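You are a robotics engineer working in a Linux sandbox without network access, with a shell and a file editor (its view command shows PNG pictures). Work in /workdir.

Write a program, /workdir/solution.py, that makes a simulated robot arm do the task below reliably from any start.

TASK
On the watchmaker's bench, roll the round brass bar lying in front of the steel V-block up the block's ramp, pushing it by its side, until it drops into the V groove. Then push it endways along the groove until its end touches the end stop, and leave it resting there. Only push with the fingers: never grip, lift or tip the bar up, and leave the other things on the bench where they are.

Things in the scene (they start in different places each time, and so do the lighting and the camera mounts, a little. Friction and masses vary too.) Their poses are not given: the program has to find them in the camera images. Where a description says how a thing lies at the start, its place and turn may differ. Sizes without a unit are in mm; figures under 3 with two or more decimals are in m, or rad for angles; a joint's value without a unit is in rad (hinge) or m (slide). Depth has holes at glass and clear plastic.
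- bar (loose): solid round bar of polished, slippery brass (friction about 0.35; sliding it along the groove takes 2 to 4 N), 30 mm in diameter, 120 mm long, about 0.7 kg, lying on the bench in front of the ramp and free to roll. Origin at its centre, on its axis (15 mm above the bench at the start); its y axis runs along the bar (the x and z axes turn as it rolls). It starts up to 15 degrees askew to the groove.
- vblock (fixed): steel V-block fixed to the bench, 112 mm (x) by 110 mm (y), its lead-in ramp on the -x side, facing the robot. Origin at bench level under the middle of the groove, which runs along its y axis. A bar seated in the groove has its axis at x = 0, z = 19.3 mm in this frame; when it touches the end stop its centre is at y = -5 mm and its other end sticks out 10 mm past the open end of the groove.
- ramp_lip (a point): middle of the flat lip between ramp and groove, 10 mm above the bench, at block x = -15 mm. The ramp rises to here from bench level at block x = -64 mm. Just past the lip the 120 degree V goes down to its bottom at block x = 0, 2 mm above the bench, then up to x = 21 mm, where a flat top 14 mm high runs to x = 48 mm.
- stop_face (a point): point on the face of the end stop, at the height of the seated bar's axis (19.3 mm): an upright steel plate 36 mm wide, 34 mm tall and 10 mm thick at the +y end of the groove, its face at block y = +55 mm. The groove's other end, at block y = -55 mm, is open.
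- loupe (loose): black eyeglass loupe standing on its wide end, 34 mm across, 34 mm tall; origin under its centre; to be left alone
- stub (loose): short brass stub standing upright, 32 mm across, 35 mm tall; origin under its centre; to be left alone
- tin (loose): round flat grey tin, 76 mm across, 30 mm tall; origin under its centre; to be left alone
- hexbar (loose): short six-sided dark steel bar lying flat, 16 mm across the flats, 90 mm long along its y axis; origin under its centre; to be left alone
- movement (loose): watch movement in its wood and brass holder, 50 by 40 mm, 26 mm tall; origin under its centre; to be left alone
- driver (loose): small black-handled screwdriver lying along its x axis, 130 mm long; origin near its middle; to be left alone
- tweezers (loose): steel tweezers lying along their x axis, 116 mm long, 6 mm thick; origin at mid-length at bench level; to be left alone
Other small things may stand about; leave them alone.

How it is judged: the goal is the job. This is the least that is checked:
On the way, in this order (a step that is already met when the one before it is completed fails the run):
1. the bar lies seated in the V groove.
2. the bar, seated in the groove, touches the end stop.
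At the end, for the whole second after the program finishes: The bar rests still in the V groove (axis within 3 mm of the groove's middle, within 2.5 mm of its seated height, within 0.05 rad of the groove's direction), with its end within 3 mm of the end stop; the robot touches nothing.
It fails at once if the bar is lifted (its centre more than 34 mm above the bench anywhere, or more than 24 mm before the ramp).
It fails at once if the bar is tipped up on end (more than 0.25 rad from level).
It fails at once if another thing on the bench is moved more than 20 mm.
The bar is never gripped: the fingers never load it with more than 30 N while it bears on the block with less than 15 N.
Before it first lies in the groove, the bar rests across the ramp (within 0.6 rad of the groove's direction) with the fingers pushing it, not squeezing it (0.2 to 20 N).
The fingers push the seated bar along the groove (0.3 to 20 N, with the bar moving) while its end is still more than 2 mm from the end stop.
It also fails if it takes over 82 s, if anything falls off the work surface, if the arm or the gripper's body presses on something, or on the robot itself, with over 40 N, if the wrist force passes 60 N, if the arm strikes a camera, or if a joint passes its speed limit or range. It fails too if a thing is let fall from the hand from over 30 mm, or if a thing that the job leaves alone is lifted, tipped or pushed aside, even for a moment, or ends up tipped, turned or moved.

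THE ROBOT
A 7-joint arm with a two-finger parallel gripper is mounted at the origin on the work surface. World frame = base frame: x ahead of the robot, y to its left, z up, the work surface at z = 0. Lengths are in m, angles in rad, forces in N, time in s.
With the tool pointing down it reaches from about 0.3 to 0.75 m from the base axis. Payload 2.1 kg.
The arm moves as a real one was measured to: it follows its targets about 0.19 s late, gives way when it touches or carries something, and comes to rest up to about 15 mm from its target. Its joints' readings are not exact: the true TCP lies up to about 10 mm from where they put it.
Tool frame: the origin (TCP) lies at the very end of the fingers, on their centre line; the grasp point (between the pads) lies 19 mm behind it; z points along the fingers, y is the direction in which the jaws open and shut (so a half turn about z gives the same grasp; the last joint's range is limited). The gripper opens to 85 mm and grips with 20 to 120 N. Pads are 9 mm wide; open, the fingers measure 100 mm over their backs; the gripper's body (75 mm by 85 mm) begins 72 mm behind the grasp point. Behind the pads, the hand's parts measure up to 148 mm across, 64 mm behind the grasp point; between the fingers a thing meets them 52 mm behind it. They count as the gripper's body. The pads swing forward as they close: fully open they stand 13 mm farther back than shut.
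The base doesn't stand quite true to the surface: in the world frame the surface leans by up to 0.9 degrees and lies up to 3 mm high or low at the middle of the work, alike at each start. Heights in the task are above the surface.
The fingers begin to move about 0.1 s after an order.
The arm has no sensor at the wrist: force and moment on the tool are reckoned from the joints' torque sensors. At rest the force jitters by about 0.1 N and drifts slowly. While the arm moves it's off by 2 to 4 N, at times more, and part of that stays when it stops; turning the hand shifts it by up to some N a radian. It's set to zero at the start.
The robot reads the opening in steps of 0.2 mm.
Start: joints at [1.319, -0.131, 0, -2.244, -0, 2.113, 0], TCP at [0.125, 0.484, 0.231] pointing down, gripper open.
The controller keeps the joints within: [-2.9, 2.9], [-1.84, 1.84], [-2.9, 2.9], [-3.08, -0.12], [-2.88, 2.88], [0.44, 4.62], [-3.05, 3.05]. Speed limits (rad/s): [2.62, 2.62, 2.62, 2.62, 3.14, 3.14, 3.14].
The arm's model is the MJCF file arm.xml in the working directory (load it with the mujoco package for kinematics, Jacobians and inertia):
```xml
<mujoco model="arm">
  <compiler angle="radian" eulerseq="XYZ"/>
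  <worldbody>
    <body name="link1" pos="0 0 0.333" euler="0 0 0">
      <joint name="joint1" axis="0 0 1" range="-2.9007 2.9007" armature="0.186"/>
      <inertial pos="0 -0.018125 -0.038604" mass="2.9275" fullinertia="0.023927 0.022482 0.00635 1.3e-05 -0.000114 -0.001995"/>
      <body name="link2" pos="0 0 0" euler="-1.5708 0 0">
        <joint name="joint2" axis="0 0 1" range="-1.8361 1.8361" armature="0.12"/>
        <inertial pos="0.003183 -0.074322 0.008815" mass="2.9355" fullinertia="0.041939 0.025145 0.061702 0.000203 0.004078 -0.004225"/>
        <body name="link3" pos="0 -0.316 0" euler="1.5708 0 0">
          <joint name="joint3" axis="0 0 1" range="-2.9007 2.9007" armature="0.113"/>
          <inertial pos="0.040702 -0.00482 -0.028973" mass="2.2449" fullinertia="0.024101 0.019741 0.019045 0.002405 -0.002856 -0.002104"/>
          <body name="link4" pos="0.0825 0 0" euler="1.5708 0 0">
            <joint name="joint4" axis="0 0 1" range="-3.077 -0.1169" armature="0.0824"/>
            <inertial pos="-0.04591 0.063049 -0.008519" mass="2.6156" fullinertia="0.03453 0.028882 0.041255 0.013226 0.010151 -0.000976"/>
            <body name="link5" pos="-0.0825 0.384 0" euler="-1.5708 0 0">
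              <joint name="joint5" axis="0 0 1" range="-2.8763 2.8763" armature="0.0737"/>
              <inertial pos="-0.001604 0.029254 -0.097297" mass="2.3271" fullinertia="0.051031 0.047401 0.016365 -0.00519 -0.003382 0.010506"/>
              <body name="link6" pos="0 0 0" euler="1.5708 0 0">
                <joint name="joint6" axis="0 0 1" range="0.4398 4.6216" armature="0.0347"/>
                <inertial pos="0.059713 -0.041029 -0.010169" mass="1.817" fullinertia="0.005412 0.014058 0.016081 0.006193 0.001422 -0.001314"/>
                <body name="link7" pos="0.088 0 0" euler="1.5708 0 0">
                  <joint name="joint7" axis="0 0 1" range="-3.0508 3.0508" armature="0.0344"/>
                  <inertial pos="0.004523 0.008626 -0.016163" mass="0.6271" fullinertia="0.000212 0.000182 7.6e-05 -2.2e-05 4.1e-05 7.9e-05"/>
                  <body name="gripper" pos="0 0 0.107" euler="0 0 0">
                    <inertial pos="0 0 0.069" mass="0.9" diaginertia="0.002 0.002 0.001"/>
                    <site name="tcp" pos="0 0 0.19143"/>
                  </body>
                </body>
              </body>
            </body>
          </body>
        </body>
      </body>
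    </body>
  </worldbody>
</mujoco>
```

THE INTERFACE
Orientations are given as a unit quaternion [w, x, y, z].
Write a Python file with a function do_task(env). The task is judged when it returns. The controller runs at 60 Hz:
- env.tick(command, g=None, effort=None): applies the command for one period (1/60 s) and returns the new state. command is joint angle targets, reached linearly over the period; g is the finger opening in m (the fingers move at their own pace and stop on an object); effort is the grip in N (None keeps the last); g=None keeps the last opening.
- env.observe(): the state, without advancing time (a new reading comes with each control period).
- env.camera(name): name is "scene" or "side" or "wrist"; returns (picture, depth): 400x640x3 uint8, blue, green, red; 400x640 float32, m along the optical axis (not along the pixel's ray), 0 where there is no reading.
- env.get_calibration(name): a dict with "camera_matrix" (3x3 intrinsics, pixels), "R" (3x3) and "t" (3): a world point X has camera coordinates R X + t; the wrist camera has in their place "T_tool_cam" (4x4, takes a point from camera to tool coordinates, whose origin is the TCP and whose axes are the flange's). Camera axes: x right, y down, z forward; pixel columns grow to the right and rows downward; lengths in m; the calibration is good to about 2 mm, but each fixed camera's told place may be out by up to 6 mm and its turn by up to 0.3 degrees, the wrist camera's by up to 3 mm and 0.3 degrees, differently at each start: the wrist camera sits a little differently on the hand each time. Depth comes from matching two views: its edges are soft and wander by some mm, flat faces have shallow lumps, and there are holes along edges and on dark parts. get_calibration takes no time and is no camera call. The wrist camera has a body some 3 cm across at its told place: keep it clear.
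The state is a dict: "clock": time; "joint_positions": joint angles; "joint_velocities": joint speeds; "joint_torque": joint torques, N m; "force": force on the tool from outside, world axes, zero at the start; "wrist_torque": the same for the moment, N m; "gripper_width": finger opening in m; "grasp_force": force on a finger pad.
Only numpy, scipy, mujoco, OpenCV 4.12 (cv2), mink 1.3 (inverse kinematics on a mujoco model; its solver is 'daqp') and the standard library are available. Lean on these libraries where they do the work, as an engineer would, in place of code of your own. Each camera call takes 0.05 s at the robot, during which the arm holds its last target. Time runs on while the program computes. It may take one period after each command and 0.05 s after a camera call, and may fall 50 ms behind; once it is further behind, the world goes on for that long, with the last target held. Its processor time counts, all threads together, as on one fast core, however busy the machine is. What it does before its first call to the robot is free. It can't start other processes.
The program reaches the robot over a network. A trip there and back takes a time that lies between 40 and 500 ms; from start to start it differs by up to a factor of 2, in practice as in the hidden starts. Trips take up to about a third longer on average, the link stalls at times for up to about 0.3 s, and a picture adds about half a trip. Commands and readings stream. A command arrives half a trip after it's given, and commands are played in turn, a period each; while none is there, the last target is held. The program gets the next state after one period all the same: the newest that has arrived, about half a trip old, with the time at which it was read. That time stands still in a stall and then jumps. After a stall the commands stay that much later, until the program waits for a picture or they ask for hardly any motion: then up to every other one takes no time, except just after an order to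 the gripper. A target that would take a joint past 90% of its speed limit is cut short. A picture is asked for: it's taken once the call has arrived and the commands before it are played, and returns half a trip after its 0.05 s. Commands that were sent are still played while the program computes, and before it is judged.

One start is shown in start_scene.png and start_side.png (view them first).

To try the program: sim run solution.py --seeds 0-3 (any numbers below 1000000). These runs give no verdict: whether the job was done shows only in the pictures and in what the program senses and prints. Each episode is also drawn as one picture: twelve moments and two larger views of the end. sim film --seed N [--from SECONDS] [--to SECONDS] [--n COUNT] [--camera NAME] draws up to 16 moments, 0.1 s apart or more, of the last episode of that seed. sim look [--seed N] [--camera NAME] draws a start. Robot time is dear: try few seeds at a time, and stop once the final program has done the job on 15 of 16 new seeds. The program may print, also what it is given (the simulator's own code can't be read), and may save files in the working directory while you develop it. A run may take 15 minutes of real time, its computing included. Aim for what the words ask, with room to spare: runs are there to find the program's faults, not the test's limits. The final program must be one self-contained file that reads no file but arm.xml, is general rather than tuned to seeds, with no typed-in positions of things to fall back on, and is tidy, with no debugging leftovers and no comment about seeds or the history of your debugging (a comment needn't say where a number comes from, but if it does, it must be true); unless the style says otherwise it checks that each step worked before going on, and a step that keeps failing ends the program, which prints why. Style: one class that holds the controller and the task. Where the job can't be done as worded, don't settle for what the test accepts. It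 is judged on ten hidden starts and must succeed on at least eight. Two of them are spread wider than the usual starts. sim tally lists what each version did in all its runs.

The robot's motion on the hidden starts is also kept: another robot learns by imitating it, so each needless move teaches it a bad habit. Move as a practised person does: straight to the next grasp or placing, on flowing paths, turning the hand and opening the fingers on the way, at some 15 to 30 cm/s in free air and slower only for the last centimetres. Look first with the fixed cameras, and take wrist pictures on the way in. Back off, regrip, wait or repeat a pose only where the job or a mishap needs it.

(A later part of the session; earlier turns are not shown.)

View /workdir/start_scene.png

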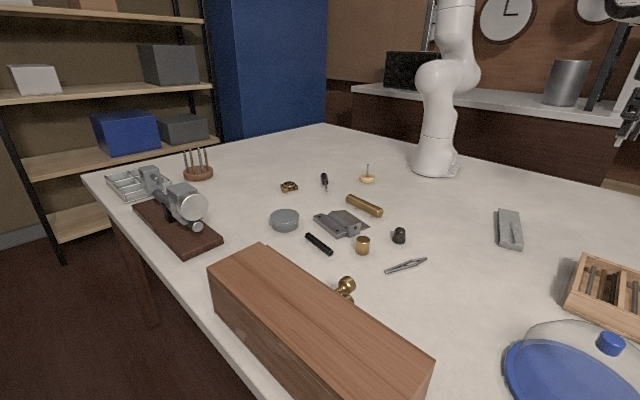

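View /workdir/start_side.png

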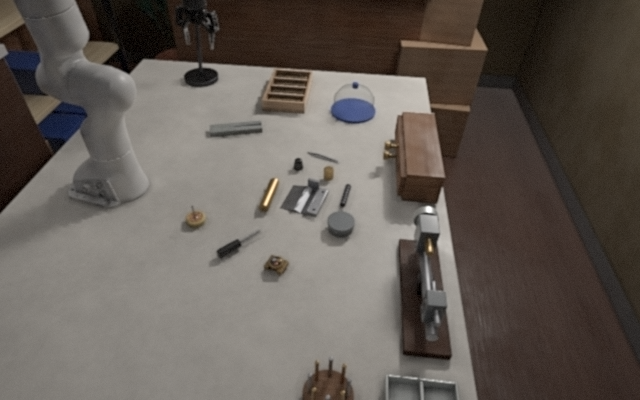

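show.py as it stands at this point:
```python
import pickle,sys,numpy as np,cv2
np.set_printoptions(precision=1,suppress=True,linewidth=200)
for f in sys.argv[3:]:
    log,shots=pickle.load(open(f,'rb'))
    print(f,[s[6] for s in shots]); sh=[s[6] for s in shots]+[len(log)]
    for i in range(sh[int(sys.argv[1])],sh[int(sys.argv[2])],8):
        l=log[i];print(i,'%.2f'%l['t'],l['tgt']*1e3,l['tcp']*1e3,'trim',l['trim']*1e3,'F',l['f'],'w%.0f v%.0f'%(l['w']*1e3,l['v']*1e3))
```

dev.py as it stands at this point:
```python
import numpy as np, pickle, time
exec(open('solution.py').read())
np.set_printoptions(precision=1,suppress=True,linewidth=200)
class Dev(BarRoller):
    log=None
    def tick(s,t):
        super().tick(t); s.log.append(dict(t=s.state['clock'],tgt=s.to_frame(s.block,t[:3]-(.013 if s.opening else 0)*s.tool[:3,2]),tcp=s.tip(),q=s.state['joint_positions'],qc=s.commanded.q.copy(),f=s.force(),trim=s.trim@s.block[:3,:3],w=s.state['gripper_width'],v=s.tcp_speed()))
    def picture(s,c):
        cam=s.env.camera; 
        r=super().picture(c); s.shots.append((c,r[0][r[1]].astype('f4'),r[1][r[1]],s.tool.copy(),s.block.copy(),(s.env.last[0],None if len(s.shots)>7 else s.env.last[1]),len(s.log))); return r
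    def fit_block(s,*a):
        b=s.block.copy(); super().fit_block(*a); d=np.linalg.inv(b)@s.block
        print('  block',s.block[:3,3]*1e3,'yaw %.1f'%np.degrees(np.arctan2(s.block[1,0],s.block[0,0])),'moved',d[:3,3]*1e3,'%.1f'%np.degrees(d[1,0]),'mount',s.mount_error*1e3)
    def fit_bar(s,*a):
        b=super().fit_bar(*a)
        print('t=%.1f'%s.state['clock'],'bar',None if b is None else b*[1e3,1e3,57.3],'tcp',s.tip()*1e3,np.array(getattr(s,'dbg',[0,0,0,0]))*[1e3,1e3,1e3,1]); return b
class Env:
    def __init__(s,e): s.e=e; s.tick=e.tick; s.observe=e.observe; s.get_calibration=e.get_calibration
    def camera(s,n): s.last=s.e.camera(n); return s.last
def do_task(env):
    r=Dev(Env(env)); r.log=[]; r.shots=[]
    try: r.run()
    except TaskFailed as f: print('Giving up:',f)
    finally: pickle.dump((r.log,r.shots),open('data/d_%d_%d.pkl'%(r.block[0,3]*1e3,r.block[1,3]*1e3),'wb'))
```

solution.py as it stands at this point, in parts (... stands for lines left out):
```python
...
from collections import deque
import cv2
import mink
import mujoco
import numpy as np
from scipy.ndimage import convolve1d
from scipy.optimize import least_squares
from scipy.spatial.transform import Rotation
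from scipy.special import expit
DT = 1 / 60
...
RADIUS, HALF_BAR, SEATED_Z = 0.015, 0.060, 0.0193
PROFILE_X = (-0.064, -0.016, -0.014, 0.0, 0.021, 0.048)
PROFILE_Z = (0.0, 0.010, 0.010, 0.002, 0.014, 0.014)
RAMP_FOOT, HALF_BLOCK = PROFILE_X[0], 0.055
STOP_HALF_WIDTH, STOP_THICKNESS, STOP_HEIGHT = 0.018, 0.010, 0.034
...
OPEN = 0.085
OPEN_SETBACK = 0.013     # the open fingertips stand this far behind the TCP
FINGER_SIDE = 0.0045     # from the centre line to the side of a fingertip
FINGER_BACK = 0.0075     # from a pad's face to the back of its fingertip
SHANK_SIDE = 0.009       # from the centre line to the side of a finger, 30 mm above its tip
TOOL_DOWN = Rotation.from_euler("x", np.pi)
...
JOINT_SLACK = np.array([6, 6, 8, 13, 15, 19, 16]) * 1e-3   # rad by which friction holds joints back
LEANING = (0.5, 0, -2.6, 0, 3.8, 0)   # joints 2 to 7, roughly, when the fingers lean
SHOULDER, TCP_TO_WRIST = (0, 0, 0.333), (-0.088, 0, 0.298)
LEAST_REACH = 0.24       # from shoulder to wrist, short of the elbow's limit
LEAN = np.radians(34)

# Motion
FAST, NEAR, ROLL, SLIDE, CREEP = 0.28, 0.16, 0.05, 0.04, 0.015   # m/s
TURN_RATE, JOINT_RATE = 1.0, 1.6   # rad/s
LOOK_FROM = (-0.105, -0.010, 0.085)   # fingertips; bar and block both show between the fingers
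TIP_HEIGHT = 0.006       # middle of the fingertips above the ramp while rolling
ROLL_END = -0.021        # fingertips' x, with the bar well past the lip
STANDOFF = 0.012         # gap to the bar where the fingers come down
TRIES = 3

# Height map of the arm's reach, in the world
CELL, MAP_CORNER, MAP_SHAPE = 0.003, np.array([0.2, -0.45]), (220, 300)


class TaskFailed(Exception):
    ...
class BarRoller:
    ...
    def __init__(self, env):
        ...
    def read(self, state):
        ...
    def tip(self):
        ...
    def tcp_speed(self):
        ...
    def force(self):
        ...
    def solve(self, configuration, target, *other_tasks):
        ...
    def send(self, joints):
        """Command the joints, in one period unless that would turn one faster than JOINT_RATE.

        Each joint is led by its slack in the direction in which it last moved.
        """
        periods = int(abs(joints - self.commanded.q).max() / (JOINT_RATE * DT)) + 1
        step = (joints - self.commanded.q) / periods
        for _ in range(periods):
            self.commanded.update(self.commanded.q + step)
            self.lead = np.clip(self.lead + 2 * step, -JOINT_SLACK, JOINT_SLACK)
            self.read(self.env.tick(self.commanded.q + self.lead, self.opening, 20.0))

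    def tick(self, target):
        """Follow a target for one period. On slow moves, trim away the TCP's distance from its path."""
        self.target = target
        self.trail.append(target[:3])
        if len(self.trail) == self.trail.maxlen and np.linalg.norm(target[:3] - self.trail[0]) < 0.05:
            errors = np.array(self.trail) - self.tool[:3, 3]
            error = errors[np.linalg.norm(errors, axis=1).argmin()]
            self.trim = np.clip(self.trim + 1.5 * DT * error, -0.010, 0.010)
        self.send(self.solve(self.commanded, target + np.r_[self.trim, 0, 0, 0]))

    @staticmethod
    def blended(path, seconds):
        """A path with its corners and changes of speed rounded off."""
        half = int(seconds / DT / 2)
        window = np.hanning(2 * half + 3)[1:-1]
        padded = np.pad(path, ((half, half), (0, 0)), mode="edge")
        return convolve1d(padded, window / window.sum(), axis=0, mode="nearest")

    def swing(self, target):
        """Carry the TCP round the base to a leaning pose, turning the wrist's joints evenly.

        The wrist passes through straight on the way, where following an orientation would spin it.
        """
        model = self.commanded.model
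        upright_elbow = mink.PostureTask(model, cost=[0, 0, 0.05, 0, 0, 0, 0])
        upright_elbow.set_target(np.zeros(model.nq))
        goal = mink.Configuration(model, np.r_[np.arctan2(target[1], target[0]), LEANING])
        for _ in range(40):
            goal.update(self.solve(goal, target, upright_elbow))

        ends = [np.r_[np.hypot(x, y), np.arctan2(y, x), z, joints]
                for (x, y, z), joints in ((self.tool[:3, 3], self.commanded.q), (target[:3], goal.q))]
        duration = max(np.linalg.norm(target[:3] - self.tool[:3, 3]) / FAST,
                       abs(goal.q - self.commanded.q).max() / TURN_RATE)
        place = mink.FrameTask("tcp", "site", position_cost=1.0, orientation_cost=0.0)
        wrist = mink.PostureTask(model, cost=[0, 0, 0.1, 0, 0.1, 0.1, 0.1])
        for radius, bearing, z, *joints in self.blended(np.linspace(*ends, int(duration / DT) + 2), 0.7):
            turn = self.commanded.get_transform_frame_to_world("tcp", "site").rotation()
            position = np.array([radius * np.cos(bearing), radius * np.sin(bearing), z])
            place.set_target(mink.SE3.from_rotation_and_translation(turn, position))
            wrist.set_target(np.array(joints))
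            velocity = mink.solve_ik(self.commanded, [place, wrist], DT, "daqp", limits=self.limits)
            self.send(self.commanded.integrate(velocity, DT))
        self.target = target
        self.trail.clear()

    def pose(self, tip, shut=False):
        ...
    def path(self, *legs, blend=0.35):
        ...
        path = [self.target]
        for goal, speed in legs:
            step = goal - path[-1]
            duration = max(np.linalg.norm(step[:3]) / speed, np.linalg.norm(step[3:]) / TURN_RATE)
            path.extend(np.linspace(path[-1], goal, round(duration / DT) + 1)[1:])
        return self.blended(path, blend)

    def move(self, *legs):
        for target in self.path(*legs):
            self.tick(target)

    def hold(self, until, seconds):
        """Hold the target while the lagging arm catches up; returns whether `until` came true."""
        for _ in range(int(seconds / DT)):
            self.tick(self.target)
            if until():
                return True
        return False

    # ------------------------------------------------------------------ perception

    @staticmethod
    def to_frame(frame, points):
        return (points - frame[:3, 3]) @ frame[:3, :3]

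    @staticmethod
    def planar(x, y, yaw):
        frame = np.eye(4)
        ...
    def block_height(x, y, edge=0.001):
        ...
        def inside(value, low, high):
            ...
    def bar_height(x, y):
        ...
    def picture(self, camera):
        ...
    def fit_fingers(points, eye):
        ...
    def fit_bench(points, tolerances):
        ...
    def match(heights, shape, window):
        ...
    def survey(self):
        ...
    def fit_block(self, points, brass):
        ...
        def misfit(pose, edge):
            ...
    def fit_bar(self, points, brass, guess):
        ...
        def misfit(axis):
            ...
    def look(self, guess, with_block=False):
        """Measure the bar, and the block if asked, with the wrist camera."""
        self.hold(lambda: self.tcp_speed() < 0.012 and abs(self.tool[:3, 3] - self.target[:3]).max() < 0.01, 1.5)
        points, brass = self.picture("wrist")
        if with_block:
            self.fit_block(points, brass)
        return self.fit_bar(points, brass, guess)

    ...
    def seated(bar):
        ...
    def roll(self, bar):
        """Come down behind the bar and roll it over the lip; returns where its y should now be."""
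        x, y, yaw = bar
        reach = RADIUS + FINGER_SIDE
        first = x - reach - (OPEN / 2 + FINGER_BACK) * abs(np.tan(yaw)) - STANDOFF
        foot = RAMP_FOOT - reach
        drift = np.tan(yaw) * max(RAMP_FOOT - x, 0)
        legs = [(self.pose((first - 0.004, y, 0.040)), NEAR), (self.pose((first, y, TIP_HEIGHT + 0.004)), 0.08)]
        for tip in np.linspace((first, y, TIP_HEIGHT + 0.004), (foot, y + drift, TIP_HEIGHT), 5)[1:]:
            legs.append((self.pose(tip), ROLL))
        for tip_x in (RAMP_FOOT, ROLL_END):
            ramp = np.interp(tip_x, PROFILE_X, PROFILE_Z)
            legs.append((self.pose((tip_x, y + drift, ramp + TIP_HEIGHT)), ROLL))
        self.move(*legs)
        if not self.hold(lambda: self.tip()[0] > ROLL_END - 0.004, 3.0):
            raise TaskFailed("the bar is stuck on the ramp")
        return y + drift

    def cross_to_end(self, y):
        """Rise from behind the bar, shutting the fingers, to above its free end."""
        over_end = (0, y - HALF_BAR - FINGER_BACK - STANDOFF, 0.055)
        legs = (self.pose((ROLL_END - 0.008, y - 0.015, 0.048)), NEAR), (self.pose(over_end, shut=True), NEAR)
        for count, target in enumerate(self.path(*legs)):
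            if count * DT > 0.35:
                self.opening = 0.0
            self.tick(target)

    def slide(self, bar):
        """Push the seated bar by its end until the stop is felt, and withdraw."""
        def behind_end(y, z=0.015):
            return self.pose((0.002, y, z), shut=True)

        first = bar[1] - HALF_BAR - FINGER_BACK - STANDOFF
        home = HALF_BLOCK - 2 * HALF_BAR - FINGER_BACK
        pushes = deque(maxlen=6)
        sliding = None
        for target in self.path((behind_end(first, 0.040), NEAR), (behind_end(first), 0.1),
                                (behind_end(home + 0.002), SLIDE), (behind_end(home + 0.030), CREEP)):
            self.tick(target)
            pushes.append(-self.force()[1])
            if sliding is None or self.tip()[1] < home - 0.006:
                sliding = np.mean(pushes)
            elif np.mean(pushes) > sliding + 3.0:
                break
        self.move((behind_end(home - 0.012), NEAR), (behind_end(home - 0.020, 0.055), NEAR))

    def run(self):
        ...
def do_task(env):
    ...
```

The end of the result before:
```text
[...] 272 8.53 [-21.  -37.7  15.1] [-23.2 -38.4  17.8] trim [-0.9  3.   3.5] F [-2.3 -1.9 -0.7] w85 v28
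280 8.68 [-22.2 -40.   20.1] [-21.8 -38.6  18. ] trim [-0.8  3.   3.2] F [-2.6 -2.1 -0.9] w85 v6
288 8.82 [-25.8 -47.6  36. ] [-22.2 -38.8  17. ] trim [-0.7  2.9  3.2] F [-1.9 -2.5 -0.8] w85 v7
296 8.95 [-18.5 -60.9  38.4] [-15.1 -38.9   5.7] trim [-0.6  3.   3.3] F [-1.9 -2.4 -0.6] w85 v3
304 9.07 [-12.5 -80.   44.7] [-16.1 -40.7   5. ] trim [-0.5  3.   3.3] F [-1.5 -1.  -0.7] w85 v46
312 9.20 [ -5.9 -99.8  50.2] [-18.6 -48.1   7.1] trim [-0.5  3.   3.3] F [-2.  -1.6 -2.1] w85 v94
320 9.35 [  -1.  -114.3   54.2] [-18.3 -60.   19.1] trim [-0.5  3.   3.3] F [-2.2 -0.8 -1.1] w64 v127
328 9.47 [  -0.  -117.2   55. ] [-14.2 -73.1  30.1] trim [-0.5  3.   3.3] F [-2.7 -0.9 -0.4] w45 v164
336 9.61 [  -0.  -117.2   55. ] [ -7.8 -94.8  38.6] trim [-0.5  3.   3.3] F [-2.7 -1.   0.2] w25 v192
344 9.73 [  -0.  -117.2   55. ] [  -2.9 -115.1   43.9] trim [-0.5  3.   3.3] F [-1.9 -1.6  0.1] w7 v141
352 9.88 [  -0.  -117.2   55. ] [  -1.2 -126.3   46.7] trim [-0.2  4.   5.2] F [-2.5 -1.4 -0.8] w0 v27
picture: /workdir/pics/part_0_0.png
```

```bash
cd /workdir; cat > ident.py <<'E'
import pickle,glob,numpy as np,mujoco,sys
np.set_printoptions(precision=2,suppress=True,linewidth=200)
m=mujoco.MjModel.from_xml_path('arm.xml');D=mujoco.MjData(m)
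SL=np.array([6, 6, 8, 13, 15, 19, 16])*1e-3
runs=[]
for f in glob.glob('data/p_*'):
    L=pickle.load(open(f,'rb'))['log']; runs.append((np.array([l['clock'] for l in L]),np.array([l['q'] for l in L]),np.array([l['joint_positions'] for l in L]),np.ones(len(L),bool)))
for f in ['d_616_49','d_569_-37','d_562_47']:
    L,sh=pickle.load(open('data/%s.pkl'%f,'rb')); qc=np.array([l['qc'] for l in L]); lead=np.zeros(7); S=[qc[0]]
    for a in np.diff(qc,axis=0): lead=np.clip(lead+2*a,-SL,SL); S.append(lead)
    S=np.array(S); S[0]=0; w=np.array([l['w'] for l in L]); x=np.array([l['tcp'] for l in L]); i=np.arange(len(L))
    free=(i>80)&~((w>.08)&(x[:,0]>-.085)&(x[:,0]<-.026))&~((w<.01)&(x[:,2]<.022))
    runs.append((np.array([l['t'] for l in L]),qc+S,np.array([l['q'] for l in L]),free))
from scipy.ndimage import gaussian_filter1d as g
rows=[]
for t,c,q,free in runs:
    tt=np.arange(len(t))/60; off=t-tt
    seg=np.r_[0,np.cumsum(np.diff(t)>.25)]
    qs=np.zeros_like(q)
    for s in np.unique(seg):
        k=seg==s; o=np.percentile(off[k],70); tu,iu=np.unique(t[k],return_index=True)
        for j in range(7): qs[k,j]=np.interp(tt[k]+o,tu,q[k][iu,j])
    v=g(np.gradient(qs,axis=0)*60,2,axis=0); G=[]
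    for a in qs: D.qpos[:]=a; mujoco.mj_forward(m,D); G.append(D.qfrc_bias.copy())
    ok=free&np.array([seg[max(i-25,0)]==seg[min(i+3,len(t)-1)] for i in range(len(t))])
    best=None
    for d in range(5,25):
        e=np.roll(c,d,0)-qs; r=0
        for j in (0,1,3):
            k=ok&(abs(v[:,j])>.02); A=np.c_[v[k,j],np.sign(v[k,j]),np.ones(k.sum())]; 
            r+=np.mean((e[k,j]-.19*v[k,j]-A[:,1:]@np.linalg.lstsq(A[:,1:],e[k,j]-.19*v[k,j],rcond=None)[0])**2)
        if best is None or r<best[0]: best=(r,d,e)
    print('delay',best[1]); rows.append((best[2],v,np.array(G),ok))
for name,R in (('upright',rows[:3]),('lean',rows[3:])):
  E,V,G,OK=[np.concatenate(x) for x in zip(*R)]; print(name)
  for j in range(7):
    k=OK&(abs(V[:,j])>.012)&(abs(V[:,j])<.4)
    if k.sum()<30: continue
    A=np.c_[V[k,j],np.sign(V[k,j])*1e-3,np.ones(k.sum())*1e-3]; p=np.linalg.lstsq(A,E[k,j],rcond=None)[0]
    print(j+1,'tau,slack,bias',p,'rms %.1f'%((E[k,j]-A@p).std()*1e3),(V[k,j]>0).sum(),(V[k,j]<0).sum(),'grav',np.percentile(G[k,j],[5,95]))
E
python ident.py
```

View /workdir/pics/part_0_0.png

```text
delay 18
delay 19
delay 16
delay 19
delay 23
delay 21
upright
1 tau,slack,bias [0.14 7.62 0.83] rms 4.7 308 603 grav [0. 0.]
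2 tau,slack,bias [  0.21  19.97 -15.96] rms 11.0 998 184 grav [-39.55 -16.8 ]
3 tau,slack,bias [-0.34  4.68  4.65] rms 2.8 76 96 grav [-0.24  0.23]
4 tau,slack,bias [ 0.21 13.76  1.13] rms 10.8 880 321 grav [17.89 23.02]
6 tau,slack,bias [ 0.16 21.88 -3.19] rms 8.3 538 408 grav [2.33 2.45]
7 tau,slack,bias [ 0.16 18.39  3.29] rms 5.7 508 334 grav [-0.  0.]
lean
1 tau,slack,bias [ 0.12 11.87  7.26] rms 6.4 219 344 grav [0. 0.]
2 tau,slack,bias [  0.16  17.19 -12.03] rms 10.1 420 278 grav [-35.8  -25.88]
3 tau,slack,bias [ 0.16  4.98 -0.52] rms 4.8 239 325 grav [-0.97  7.87]
4 tau,slack,bias [ 0.16 12.98 -4.81] rms 9.0 557 193 grav [ 5.47 14.48]
5 tau,slack,bias [ 0.11 20.8   4.47] rms 4.7 224 311 grav [-0.02  0.75]
6 tau,slack,bias [ 0.15 14.17  0.31] rms 8.2 177 498 grav [3.16 3.23]
7 tau,slack,bias [ 0.13 19.02  1.77] rms 6.6 262 335 grav [-0.03 -0.03]
```

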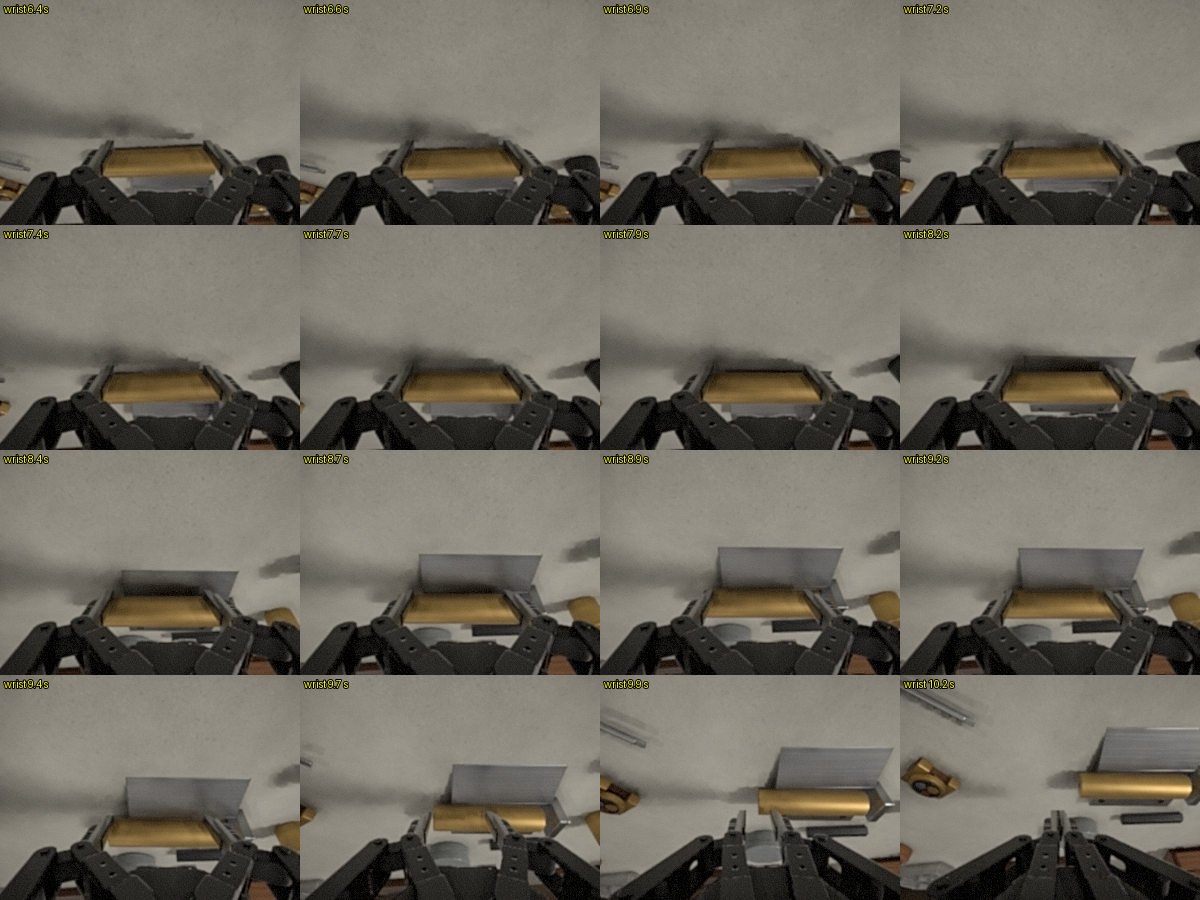

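```bash
cd /workdir; cat > ident2.py <<'E'
exec(open('ident.py').read().split('from scipy.ndimage')[0])
from scipy.optimize import least_squares
from scipy.ndimage import gaussian_filter1d as g
def sim(t,c,q,p,d):
    tau,sl,b=p; out=np.zeros_like(q); x=q[0].copy(); rest=np.r_[False,np.diff(t)>.3]
    for i in range(len(t)):
        if rest[i] and np.abs(c[i]-c[max(i-6,0)]).max()<.004: x=q[i].copy()
        e=c[max(i-d,0)]-x-b; x=x+(e-np.clip(e,-sl,sl))/tau/60; out[i]=x
    return out
for name,R in (('upright',runs[:3]),('lean',runs[3:])):
    P=np.array([[.18]*7,[.009,.017,.008,.014,.02,.02,.018],[0,-.012,0,0,0,0,0]])
    W=[(f*1.)[:,None]/(1+(abs(g(np.gradient(q,axis=0)*60,4,axis=0))/.05)) for t,c,q,f in R]
    for it in range(2):
        ds=[min(range(10,28),key=lambda d:np.abs((sim(t,c,q,P,d)-q)*f[:,None]).sum()) for t,c,q,f in R]
        res=lambda p:np.concatenate([((sim(t,c,q,p.reshape(3,7),d)-q)*w).ravel() for (t,c,q,f),d,w in zip(R,ds,W)])
        r=least_squares(res,P.ravel(),loss='soft_l1',f_scale=.001,x_scale=np.repeat([.1,.01,.01],7),max_nfev=12); P=r.x.reshape(3,7)
    print(name,ds);print(P[0]);print(P[1]*1e3);print(P[2]*1e3);print('rms',r.fun.reshape(-1,7).std(0)*1e3)
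E
python ident2.py; python show.py 3 4 data/d_616_49.pkl data/d_562_47.pkl | cut -c1-120
```

```text
upright [21, 22, 19]
[0.11 0.18 1.21 0.16 0.18 0.14 0.13]
[  8.71  17.37 710.11  15.22  20.    20.37  18.46]
[  -0.31  -11.51 -703.1     3.81   -0.     -3.55    1.44]
rms [1.59 2.66 5.15 2.79 0.01 2.43 1.83]
lean [20, 23, 21]
[0.13 0.17 0.16 0.18 0.11 0.15 0.11]
[10.48 16.01  5.66 16.49 21.87 16.1  21.38]
[  5.79 -11.57   0.15  -6.55   3.86   0.57   2.76]
rms [1.98 1.78 1.57 3.78 1.47 1.87 2.78]
data/d_616_49.pkl [0, 0, 25, 384, 649]
384 11.27 [  -2.3 -113.2   55.9] [  -2.1 -115.2   56.5] trim [3.6 2.  1.6] F [-5.   0.9 -2.4] w0 v3
392 11.41 [  -1.7 -113.7   53.8] [  -1.9 -115.    56.5] trim [3.5 2.4 1.5] F [-4.9  0.8 -2.3] w0 v1
400 11.51 [   0.9 -116.    41.4] [  -2.  -115.    56.5] trim [3.5 2.7 1.4] F [-4.8  0.7 -2.3] w0 v2
408 11.67 [   2.  -117.    26.7] [  -2.  -115.1   56.4] trim [3.4 3.1 1.3] F [-4.9  0.7 -2.3] w0 v2
416 11.80 [   2.  -115.6   17. ] [  -1.8 -115.1   55.2] trim [3.4 3.4 1.2] F [-5.4  0.8 -2.3] w0 v19
424 11.94 [   2. -111.   15.] [   1.1 -115.4   50.3] trim [3.1 3.7 1.1] F [-5.2  0.3 -0.9] w0 v70
432 12.07 [   2.  -105.7   15. ] [   2.1 -116.8   39.2] trim [2.8 3.8 1. ] F [-5.1 -0.1 -0.5] w0 v106
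440 12.21 [   2.  -100.4   15. ] [   1.9 -116.6   24.5] trim [2.7 3.9 1. ] F [-4.9  0.  -1.6] w0 v98
448 12.34 [  2.  -95.1  15. ] [   1.6 -110.6   15.5] trim [2.8 3.7 1. ] F [-5.6 -0.1 -1.3] w0 v67
456 12.47 [  2.  -89.8  15. ] [   3.  -104.7   12.8] trim [2.8 3.7 1.1] F [-7.7 -1.5  1.4] w-0 v24
464 12.60 [  2.  -84.5  15. ] [   4.3 -103.8   12.4] trim [2.5 3.7 1.6] F [-8.9 -2.1  2.3] w-0 v2
472 12.72 [  2.  -79.1  15. ] [   4.4 -103.    12.6] trim [2.  3.7 2.1] F [-8.8 -2.6  2.2] w-0 v15
480 12.87 [  2.  -73.9  15. ] [  4.8 -99.2  13.2] trim [1.5 3.7 2.6] F [-8.6 -2.4  1.9] w-0 v38
488 13.00 [  2. -70.  15.] [  5.1 -93.5  14.1] trim [0.9 3.7 2.9] F [-7.8 -3.5  0.8] w-0 v48
496 13.13 [  2.  -67.8  15. ] [  4.9 -86.8  13.9] trim [0.3 3.7 3.1] F [-7.7 -2.7  1.1] w-0 v47
504 13.28 [  2.  -65.8  15. ] [  4.6 -80.3  13.8] trim [-0.2  3.7  3.3] F [-7.3 -2.2  0.6] w-0 v44
512 13.38 [  2.  -63.8  15. ] [  4.3 -76.1  13.8] trim [-0.7  3.7  3.6] F [-6.5 -2.2  0.2] w-0 v37
520 13.53 [  2.  -61.8  15. ] [  4.  -72.   13.8] trim [-1.2  3.7  3.8] F [-6.1 -2.5  0.4] w-0 v16
528 13.68 [  2.  -59.8  15. ] [  3.5 -71.6  14.3] trim [-1.5  3.7  4. ] F [-5.6 -2.3 -0. ] w-0 v10
536 13.79 [  2.  -57.8  15. ] [  3.2 -70.9  14.7] trim [-1.8  4.   4.1] F [-4.8 -2.8 -1.1] w-0 v5
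544 13.93 [  2.  -55.7  15. ] [  3.  -70.9  14.9] trim [-2.   4.6  4.1] F [-4.7 -2.9 -1.6] w-0 v1
552 14.07 [  2.  -53.8  15. ] [  3.  -70.8  14.9] trim [-2.2  5.7  4.2] F [-4.1 -3.7 -1.9] w-0 v2
560 14.19 [  2.  -51.8  15. ] [  3.  -70.8  14.9] trim [-2.4  7.1  4.2] F [-3.8 -4.4 -2.1] w-0 v2
568 14.33 [  2.  -49.8  15. ] [  3.1 -70.7  14.9] trim [-2.6  8.9  4.2] F [-3.8 -5.4 -2.3] w-0 v3
576 14.47 [  2.  -49.7  15. ] [  3.1 -70.6  15. ] trim [-2.9 11.1  4.2] F [-3.7 -6.3 -2.8] w-0 v2
584 14.61 [  2.  -58.8  15. ] [  3.1 -70.6  15. ] trim [-3.7 11.3  4.2] F [-3.4 -7.3 -3. ] w-0 v1
592 14.74 [  2.  -77.3  17.2] [  3.  -70.5  15.1] trim [-4.1 11.4  4.2] F [-3.2 -8.6 -3. ] w-0 v2
600 14.85 [  2.  -87.5  31.2] [  2.9 -70.6  15.1] trim [-4.3 11.4  4.3] F [-2.9 -8.3 -3.2] w-0 v5
608 15.01 [  2.  -91.3  49.2] [  2.6 -70.9  15.3] trim [-4.4 11.4  4.4] F [-3.  -5.  -2.6] w-0 v10
616 15.11 [  2.  -92.5  54.9] [  1.5 -71.3  15.7] trim [-4.4 11.4  4.4] F [-4.2 -1.  -2.6] w-0 v15
624 15.27 [  2.  -92.5  55. ] [  1.6 -72.6  23.1] trim [-4.4 11.4  4.4] F [-5.6  2.3 -4.7] w0 v90
632 15.41 [  2.  -92.5  55. ] [  2.4 -77.9  39.2] trim [-4.4 10.5  4.2] F [-5.2  1.9 -3.4] w0 v137
640 15.53 [  2.  -92.5  55. ] [  2.8 -85.   52.9] trim [-4.5  8.7  3.7] F [-5.5  1.2 -2.9] w0 v97
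648 15.68 [  2.  -92.5  55. ] [  3.1 -88.2  58.7] trim [-4.7  7.5  3.4] F [-6.2  1.  -3.4] w0 v11
data/d_562_47.pkl [0, 0, 24, 354, 660]
354 10.30 [   0.1 -118.3   54.4] [  -2.9 -123.5   46.3] trim [-0.1  4.4  5.6] F [-2.  -2.6 -1.3] w0 v23
362 10.44 [   0.3 -118.7   52.5] [  -2.8 -121.3   47.1] trim [0.5 5.2 7. ] F [-1.9 -2.9 -1.4] w0 v6
370 10.58 [   1.5 -120.8   41. ] [  -2.7 -121.1   47.4] trim [1.2 5.5 7.3] F [-2.1 -3.1 -1.6] w0 v1
378 10.72 [   2.  -121.6   26.7] [  -2.6 -121.    47.7] trim [1.9 5.8 7.4] F [-2.  -2.8 -1.6] w0 v5
386 10.84 [   2.  -120.2   17. ] [  -2.1 -120.4   48.2] trim [2.6 6.1 7.4] F [-2.5 -4.1 -2.6] w0 v42
394 10.97 [   2.  -115.6   15. ] [   3.2 -114.1   51.9] trim [2.7 5.8 7.5] F [-1.9 -3.2 -0.6] w0 v53
402 11.12 [   2.  -110.3   15. ] [   5.5 -111.5   46.1] trim [1.8 4.5 7.7] F [-1.7 -2.5  0.9] w0 v76
410 11.24 [   2. -105.   15.] [   5.3 -111.5   35.5] trim [1.  2.7 7.8] F [-2.2 -2.7  0.9] w0 v83
418 11.37 [  2.  -99.7  15. ] [   5.9 -111.1   28.2] trim [0.3 0.7 7.9] F [-2.4 -3.9  1.6] w-0 v40
426 11.52 [  2.  -94.4  15. ] [   6.8 -110.9   25.4] trim [-0.6 -0.9  7.3] F [-3.1 -5.6  2.2] w-0 v3
434 11.63 [  2.  -89.1  15. ] [   6.6 -109.8   25.5] trim [-1.5 -0.9  5.2] F [-2.4 -5.5  0.4] w-0 v19
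442 11.78 [  2.  -83.8  15. ] [   6.2 -105.9   25.5] trim [-2.4 -0.9  3.1] F [-0.8 -5.6 -0.3] w-0 v33
450 11.92 [  2.  -78.5  15. ] [   5.8 -101.3   25.4] trim [-3.2 -0.9  1. ] F [-0.7 -6.2  0.7] w-0 v33
458 12.05 [  2.  -73.3  15. ] [  5.5 -96.2  25.2] trim [-4.  -0.9 -1. ] F [-0.4 -6.3  1.4] w-0 v41
466 12.18 [  2.  -69.6  15. ] [  5.  -90.9  24.7] trim [-4.6 -0.9 -3. ] F [-0.9 -6.   1.1] w-0 v43
474 12.32 [  2.  -67.5  15. ] [  4.  -84.6  23.3] trim [-5.2 -0.9 -4.8] F [-0.6 -6.2  1.4] w-0 v48
482 12.43 [  2.  -65.5  15. ] [  3.1 -79.6  21.6] trim [-5.5 -0.9 -6.3] F [-0.8 -6.3  1.6] w-0 v45
490 12.58 [  2.  -63.5  15. ] [  2.2 -74.6  19.2] trim [-5.6 -0.9 -7.4] F [-2.7 -9.9  4.8] w-0 v7
498 12.72 [  2.  -61.5  15. ] [  1.9 -74.8  17.9] trim [-5.6 -0.9 -8.2] F [-1.4 -7.4  2.9] w-0 v11
506 12.84 [  2.  -59.5  15. ] [  1.8 -74.8  16.5] trim [-5.6 -0.5 -8.6] F [-1.9 -7.8  3.4] w-0 v9
514 12.99 [  2.  -57.5  15. ] [  1.8 -74.7  15.5] trim [-5.5  0.5 -8.8] F [-2.1 -8.6  4. ] w-0 v5
522 13.11 [  2.  -55.5  15. ] [  1.8 -74.7  15.1] trim [-5.5  2.  -8.9] F [-2.1 -9.4  4.4] w-0 v2
530 13.25 [  2.  -56.1  15. ] [  1.7 -74.6  15. ] trim [-5.5  3.9 -8.9] F [ -2.4 -10.5   5. ] w-0 v1
538 13.38 [  2.  -66.7  15.1] [  1.7 -74.6  15. ] trim [-5.4  6.  -8.9] F [ -2.5 -11.5   5.4] w-0 v1
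546 13.52 [  2.  -82.5  20.8] [  1.7 -74.6  15. ] trim [-5.3  6.4 -8.7] F [ -2.9 -12.1   6. ] w-0 v1
554 13.65 [  2.  -89.2  38.8] [  1.7 -74.8  14.9] trim [-5.3  6.6 -8.5] F [-2.3 -9.8  5.2] w-0 v1
562 13.77 [  2.  -92.1  52.8] [  1.6 -75.1  14.6] trim [-5.2  6.5 -8.3] F [-0.6 -7.   2.9] w-0 v14
570 13.92 [  2.  -92.5  55. ] [ -1.3 -77.9  10.9] trim [-5.2  6.5 -8.3] F [-0.5 -1.4 -0.6] w0 v90
578 14.02 [  2.  -92.5  55. ] [ -4.5 -85.1   9.1] trim [-5.2  6.5 -8.3] F [-2.1 -2.  -2.6] w0 v74
586 14.17 [  2.  -92.5  55. ] [ -3.8 -91.   19.7] trim [-4.1  7.7 -7.2] F [-0.7 -1.7 -1.7] w0 v103
594 14.32 [  2.  -92.5  55. ] [ -2.9 -91.3  32.3] trim [-3.1  8.7 -6.8] F [-1.6 -1.  -1.3] w0 v52
602 14.45 [  2.  -92.5  55. ] [ -3.9 -90.7  36.1] trim [-2.   9.  -5.6] F [-1.8 -1.5 -1.5] w0 v18
610 14.57 [  2.  -92.5  55. ] [ -3.4 -89.9  37.9] trim [-0.9  8.7 -2.4] F [-1.8 -1.4 -1.4] w0 v16
618 14.72 [  2.  -92.5  55. ] [ -2.5 -88.2  39.7] trim [0.2 8.1 0.8] F [-1.7 -1.7 -1.9] w0 v27
626 14.85 [  2.  -92.5  55. ] [  0.2 -86.6  42.3] trim [0.9 7.  3.7] F [-2.6 -1.7 -1.8] w0 v33
634 14.99 [  2.  -92.5  55. ] [  3.5 -86.3  46.1] trim [0.9 5.8 5.9] F [-2.8 -1.1 -1.5] w0 v38
642 15.12 [  2.  -92.5  55. ] [  5.6 -86.7  49.6] trim [0.5 4.6 7.5] F [-3.5 -0.9 -1.6] w0 v32
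650 15.25 [  2.  -92.5  55. ] [  6.6 -87.6  52.7] trim [-0.3  3.5  8.3] F [-3.1 -0.9 -1.4] w0 v20
658 15.38 [  2.  -92.5  55. ] [  7.  -88.8  54.2] trim [-1.3  2.6  8.6] F [-2.8 -0.3 -1.3] w0 v13
```

```bash
cd /workdir; python - <<'E'
import re
s=open('solution.py').read()
s=re.sub(r"JOINT_SLACK = .*\n","""JOINT_SLACK = np.array([8, 15, 6, 14, 19, 16, 18]) * 1e-3   # rad by which friction holds joints back
JOINT_SAG = np.array([0, 11, 0, 2, 0, 0, 0]) * 1e-3          # rad by which they settle past a target
""",s)
s=s.replace("self.lead = np.clip(self.lead + 2 * step, -JOINT_SLACK, JOINT_SLACK)","self.lead = np.clip(self.lead + np.clip(6 * step, -0.4 * DT, 0.4 * DT), -JOINT_SLACK, JOINT_SLACK)")
s=s.replace("self.commanded.q + self.lead, self","self.commanded.q + self.lead - JOINT_SAG, self")
a=s.index('    def tick('); b=s.index('    @staticmethod\n    def blended')
s=s[:a]+'''    def tick(self, target, precise=False):
        """Follow a target for one period; if precise and slow, trim away the distance from the path."""
        self.target = target
        self.trail.append(target[:3])
        if not precise:
            self.trim *= 1 - 2 * DT
        elif len(self.trail) == self.trail.maxlen and np.linalg.norm(target[:3] - self.trail[0]) < 0.06:
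            errors = np.array(self.trail) - self.tool[:3, 3]
            error = errors[np.linalg.norm(errors, axis=1).argmin()]
            self.trim = np.clip(self.trim + 1.5 * DT * error, -0.008, 0.008)
        self.send(self.solve(self.commanded, target + np.r_[self.trim, 0, 0, 0]))

'''+s[b:]
s=s.replace("maxlen=45","maxlen=54")
s=s.replace('''    def move(self, *legs):
        for target in self.path(*legs):
            self.tick(target)
''','''    def move(self, *legs, precise=False):
        self.trail.clear()
        for target in self.path(*legs):
            self.tick(target, precise)
''').replace("def hold(self, until, seconds):","def hold(self, until, seconds, precise=False):").replace("            self.tick(self.target)\n","            self.tick(self.target, precise)\n")
s=s.replace("        self.move(*legs)\n","        self.move(*legs, precise=True)\n").replace("ROLL_END - 0.004, 3.0)","ROLL_END - 0.004, 3.0, precise=True)")
s=s.replace("            self.tick(target)\n            pushes","            self.tick(target, precise=True)\n            pushes").replace("        sliding = None\n","        sliding = None\n        self.trail.clear()\n")
s=s.replace("        self.target = target\n        self.trail.clear()\n","        self.target = target\n")
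s=s.replace("self.tcp_speed() < 0.012 and abs(self.tool[:3, 3] - self.target[:3]).max() < 0.01, 1.5","self.tcp_speed() < 0.015 and abs(self.tool[:3, 3] - self.target[:3]).max() < 0.02, 1.5")
s=s.replace("TIP_HEIGHT = 0.006 ","TIP_HEIGHT = 0.007 ").replace("STANDOFF = 0.012 ","STANDOFF = 0.018 ").replace("ROLL_END = -0.021","ROLL_END = -0.022")
open('solution.py','w').write(s)
s=open('dev.py').read()
s=s.replace("def tick(s,t):","def tick(s,t,precise=False):").replace("super().tick(t);","super().tick(t,precise);")
s=s.replace("s.tick=e.tick; ","s.raw=[]; ").replace("    def camera(s,n):","    def tick(s,q,*a): r=s.e.tick(q,*a); s.raw.append((r['clock'],q,r['joint_positions'],r['force'])); return r\n    def camera(s,n):")
s=s.replace("(r.log,r.shots)","(r.log,r.shots,r.env.raw)")
s=s.replace("    finally:","""    finally:
        L=r.log[r.shots[2][6]:r.shots[3][6]] if len(r.shots)>3 else []
        L=[l for l in L[60:] if l['tgt'][2]<.017 and l['w']>.08]
        if L:
            X=np.array([l['tcp'] for l in L]); F=np.array([l['f'] for l in L]); xs=[-.12,-.11,-.1,-.09,-.08,-.07,-.06,-.05,-.04,-.03]; k=[np.argmin(abs(X[:,0]-x)) for x in xs]
            print('  height',(X[k,2]-np.interp(X[k,0],PROFILE_X,PROFILE_Z))*1e3,'y',X[k,1]*1e3); print('  Fx',F[k,0]-F[k[2],0],'Fz',F[k,2]-F[k[2],2],'q',L[-1]['q'])
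       """)
open('dev.py','w').write(s)
E
sed -i 's/log,shots=/log,shots,raw=/' show.py; tail -8 dev.py; sim run dev.py --seeds 0-3; ls -t data | head -4
```

```text
    except TaskFailed as f: print('Giving up:',f)
    finally:
        L=r.log[r.shots[2][6]:r.shots[3][6]] if len(r.shots)>3 else []
        L=[l for l in L[60:] if l['tgt'][2]<.017 and l['w']>.08]
        if L:
            X=np.array([l['tcp'] for l in L]); F=np.array([l['f'] for l in L]); xs=[-.12,-.11,-.1,-.09,-.08,-.07,-.06,-.05,-.04,-.03]; k=[np.argmin(abs(X[:,0]-x)) for x in xs]
            print('  height',(X[k,2]-np.interp(X[k,0],PROFILE_X,PROFILE_Z))*1e3,'y',X[k,1]*1e3); print('  Fx',F[k,0]-F[k[2],0],'Fz',F[k,2]-F[k[2],2],'q',L[-1]['q'])
        pickle.dump((r.log,r.shots,r.env.raw),open('data/d_%d_%d.pkl'%(r.block[0,3]*1e3,r.block[1,3]*1e3),'wb'))
seed 0: ran (16.9 s, 0.48 s of it while the program computed)
  peaks (forces smoothed over 0.04 s; joint_speed as a share of its limit): {'wrist_N': 9.27, 'joint_speed': 0.42}
  printed:
      block [569.6 -35.9   6.2] yaw -15.0 moved [7.2 5.9 6.2] -5.0 mount [ 4.8 -0.7 -0.5]
    t=4.9 bar [-102.1  -23.2    6. ] tcp [-116.2  -34.3   72.8] [  14.5  -69.    48.2 6492. ]
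      block [569.8 -37.    4.5] yaw -15.8 moved [ 0.4 -1.  -1.7] -0.8 mount [ 4.8 -0.7 -0.5]
    t=10.8 bar [ 0.3 -9.8  0. ] tcp [  11.6 -103.2   65.8] [  18.8  -56.    74.8 7881. ]
      block [569.2 -37.1   4.5] yaw -15.6 moved [-0.5 -0.3  0.1] 0.2 mount [ 4.8 -0.7 -0.5]
    t=15.4 bar [ 0.7 -4.4  0.1] tcp [  3.6 -95.   54.4] [  19.   -59.3   60.6 7878. ]
      height [ 6.7  7.7  8.5  8.8  7.   5.7  7.2  8.2  9.4 10.2] y [-20.1 -19.6 -19.1 -19.  -18.5 -19.9 -20.5 -20.7 -20.1 -19.3]
      Fx [-1.6 -1.6  0.   0.7 -3.1 -3.5 -3.9 -4.4 -3.4  0.1] Fz [ 0.4  0.2  0.  -0.5  1.3  1.   1.1  1.5  1.6  0. ] q [ 0.   0.4  0.  -2.6  0.4  3.7 -0. ]
seed 1: ran (18.06 s, 0.38 s of it while the program computed)
  peaks (forces smoothed over 0.04 s; joint_speed as a share of its limit): {'wrist_N': 9.91, 'joint_speed': 0.41}
  printed:
      block [618.3  53.8   2.8] yaw 14.0 moved [3.8 3.4 2.8] -1.0 mount [ 4.4  2.1 -1.5]
    t=4.6 bar [-116.1  -34.4   -2.2] tcp [-107.4  -20.8   84.5] [  14.7  -59.2   58.  7637. ]
      block [618.3  50.8   1.2] yaw 14.7 moved [-0.7 -2.9 -1.6] 0.7 mount [ 4.4  2.1 -1.5]
    t=11.2 bar [ -0.4 -37.6  -0.3] tcp [  -3.9 -121.5   55.1] [  19.   -60.5   58.2 7202. ]
      block [617.9  51.1   1.1] yaw 14.7 moved [-0.4  0.4 -0.1] -0.0 mount [ 4.4  2.1 -1.5]
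    t=16.5 bar [-0.1 -4.5 -0.3] tcp [   8.2 -101.    63.3] [  19.   -59.2   60.3 7910. ]
      height [8.  8.2 8.1 7.6 6.4 4.9 6.3 7.1 8.  9.2] y [-34.5 -34.3 -34.2 -35.6 -36.8 -36.5 -36.4 -36.3 -36.4 -36.6]
      Fx [ 0.   1.   0.  -1.2 -2.9 -3.2 -2.8 -3.6 -3.8 -0.6] Fz [-0.4 -0.2  0.  -0.   1.   1.5  1.1  0.9  0.8  0.7] q [-0.2  0.5  0.  -2.4 -0.5  3.6  0.1]
seed 2: ran (16.88 s, 0.36 s of it while the program computed)
  peaks (forces smoothed over 0.04 s; joint_speed as a share of its limit): {'wrist_N': 7.99, 'joint_speed': 0.27}
  printed:
      block [567.2  50.4   4.4] yaw -14.0 moved [2.4 1.6 4.4] 1.0 mount [ 5.4 -0.2  0.2]
    t=4.3 bar [-107.6  -29.1  -12. ] tcp [-104.   -13.3   82.3] [  14.6  -57.9   59.6 7130. ]
      block [567.7  48.7   4.3] yaw -13.5 moved [ 0.9 -1.6 -0.1] 0.4 mount [ 5.4 -0.2  0.2]
    t=10.3 bar [ -0.  -36.2   0.3] tcp [   0.7 -129.7   53.6] [  18.9  -57.8   62.1 7543. ]
      block [567.3  48.4   4. ] yaw -13.3 moved [-0.3 -0.3 -0.3] 0.3 mount [ 5.4 -0.2  0.2]
    t=15.4 bar [ 0.  -3.9  0.2] tcp [  2.2 -94.8  53.8] [  19.   -59.    61.1 7820. ]
      height [ 8.2  9.   8.4  7.1  6.3  6.   8.   9.1 10.3 10.5] y [-33.5 -34.6 -37.2 -39.6 -40.4 -39.3 -39.  -39.  -39.  -39.9]
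      Fx [ 0.8  1.2  0.  -1.1 -2.7 -3.8 -3.4 -2.1 -2.3  0.7] Fz [-0.6 -1.1  0.   0.6  0.6 -0.3 -0.6 -0.   0.5 -0.8] q [ 0.3  0.4 -0.1 -2.6  0.5  3.7  0. ]
seed 3: ran (18.1 s, 0.4 s of it while the program computed)
  peaks (forces smoothed over 0.04 s; joint_speed as a share of its limit): {'wrist_N': 10.58, 'joint_speed': 0.31}
  printed:
      block [614.7  16.2   5.1] yaw 3.0 moved [ 5.2 -0.3  5.1] 3.0 mount [ 3.3  0.  -0.2]
    t=4.5 bar [-122.6  -32.3  -10.2] tcp [-117.7  -10.9   73.4] [  14.8  -52.4   65.3 7626. ]
      block [613.9  15.6   3.3] yaw 2.4 moved [-0.8 -0.6 -1.8] -0.7 mount [ 3.3  0.  -0.2]
    t=11.3 bar [  0.1 -40.    0.3] tcp [  -0.4 -129.2   54.7] [  19.   -56.7   62.5 7301. ]
      block [614.1  14.2   4.3] yaw 2.4 moved [ 0.1 -1.4  1. ] 0.0 mount [ 3.3  0.  -0.2]
    t=16.6 bar [ 0.4 -4.3  0.3] tcp [  8.6 -93.6  59.8] [  19.1  -59.5   61.  8093. ]
      height [8.8 8.9 8.7 6.7 5.6 5.1 7.1 8.  8.6 9.5] y [-37.7 -38.9 -40.  -42.1 -43.1 -42.4 -42.2 -42.2 -42.3 -42.7]
      Fx [-0.1 -0.1  0.  -0.6 -3.1 -3.7 -3.4 -3.4 -2.9 -0. ] Fz [ 0.8  0.3  0.   0.4  1.3  0.9 -0.2 -0.   0.  -0.3] q [-0.1  0.5  0.  -2.5 -0.2  3.6  0. ]
seed 0 drawn, picture: /workdir/pics/film_33_0.png
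seed 1 drawn, picture: /workdir/pics/film_33_1.png
seed 2 drawn, picture: /workdir/pics/film_33_2.png
seed 3 drawn, picture: /workdir/pics/film_33_3.png
4 run
d_569_-37.pkl
d_617_51.pkl
d_614_14.pkl
d_567_48.pkl
```

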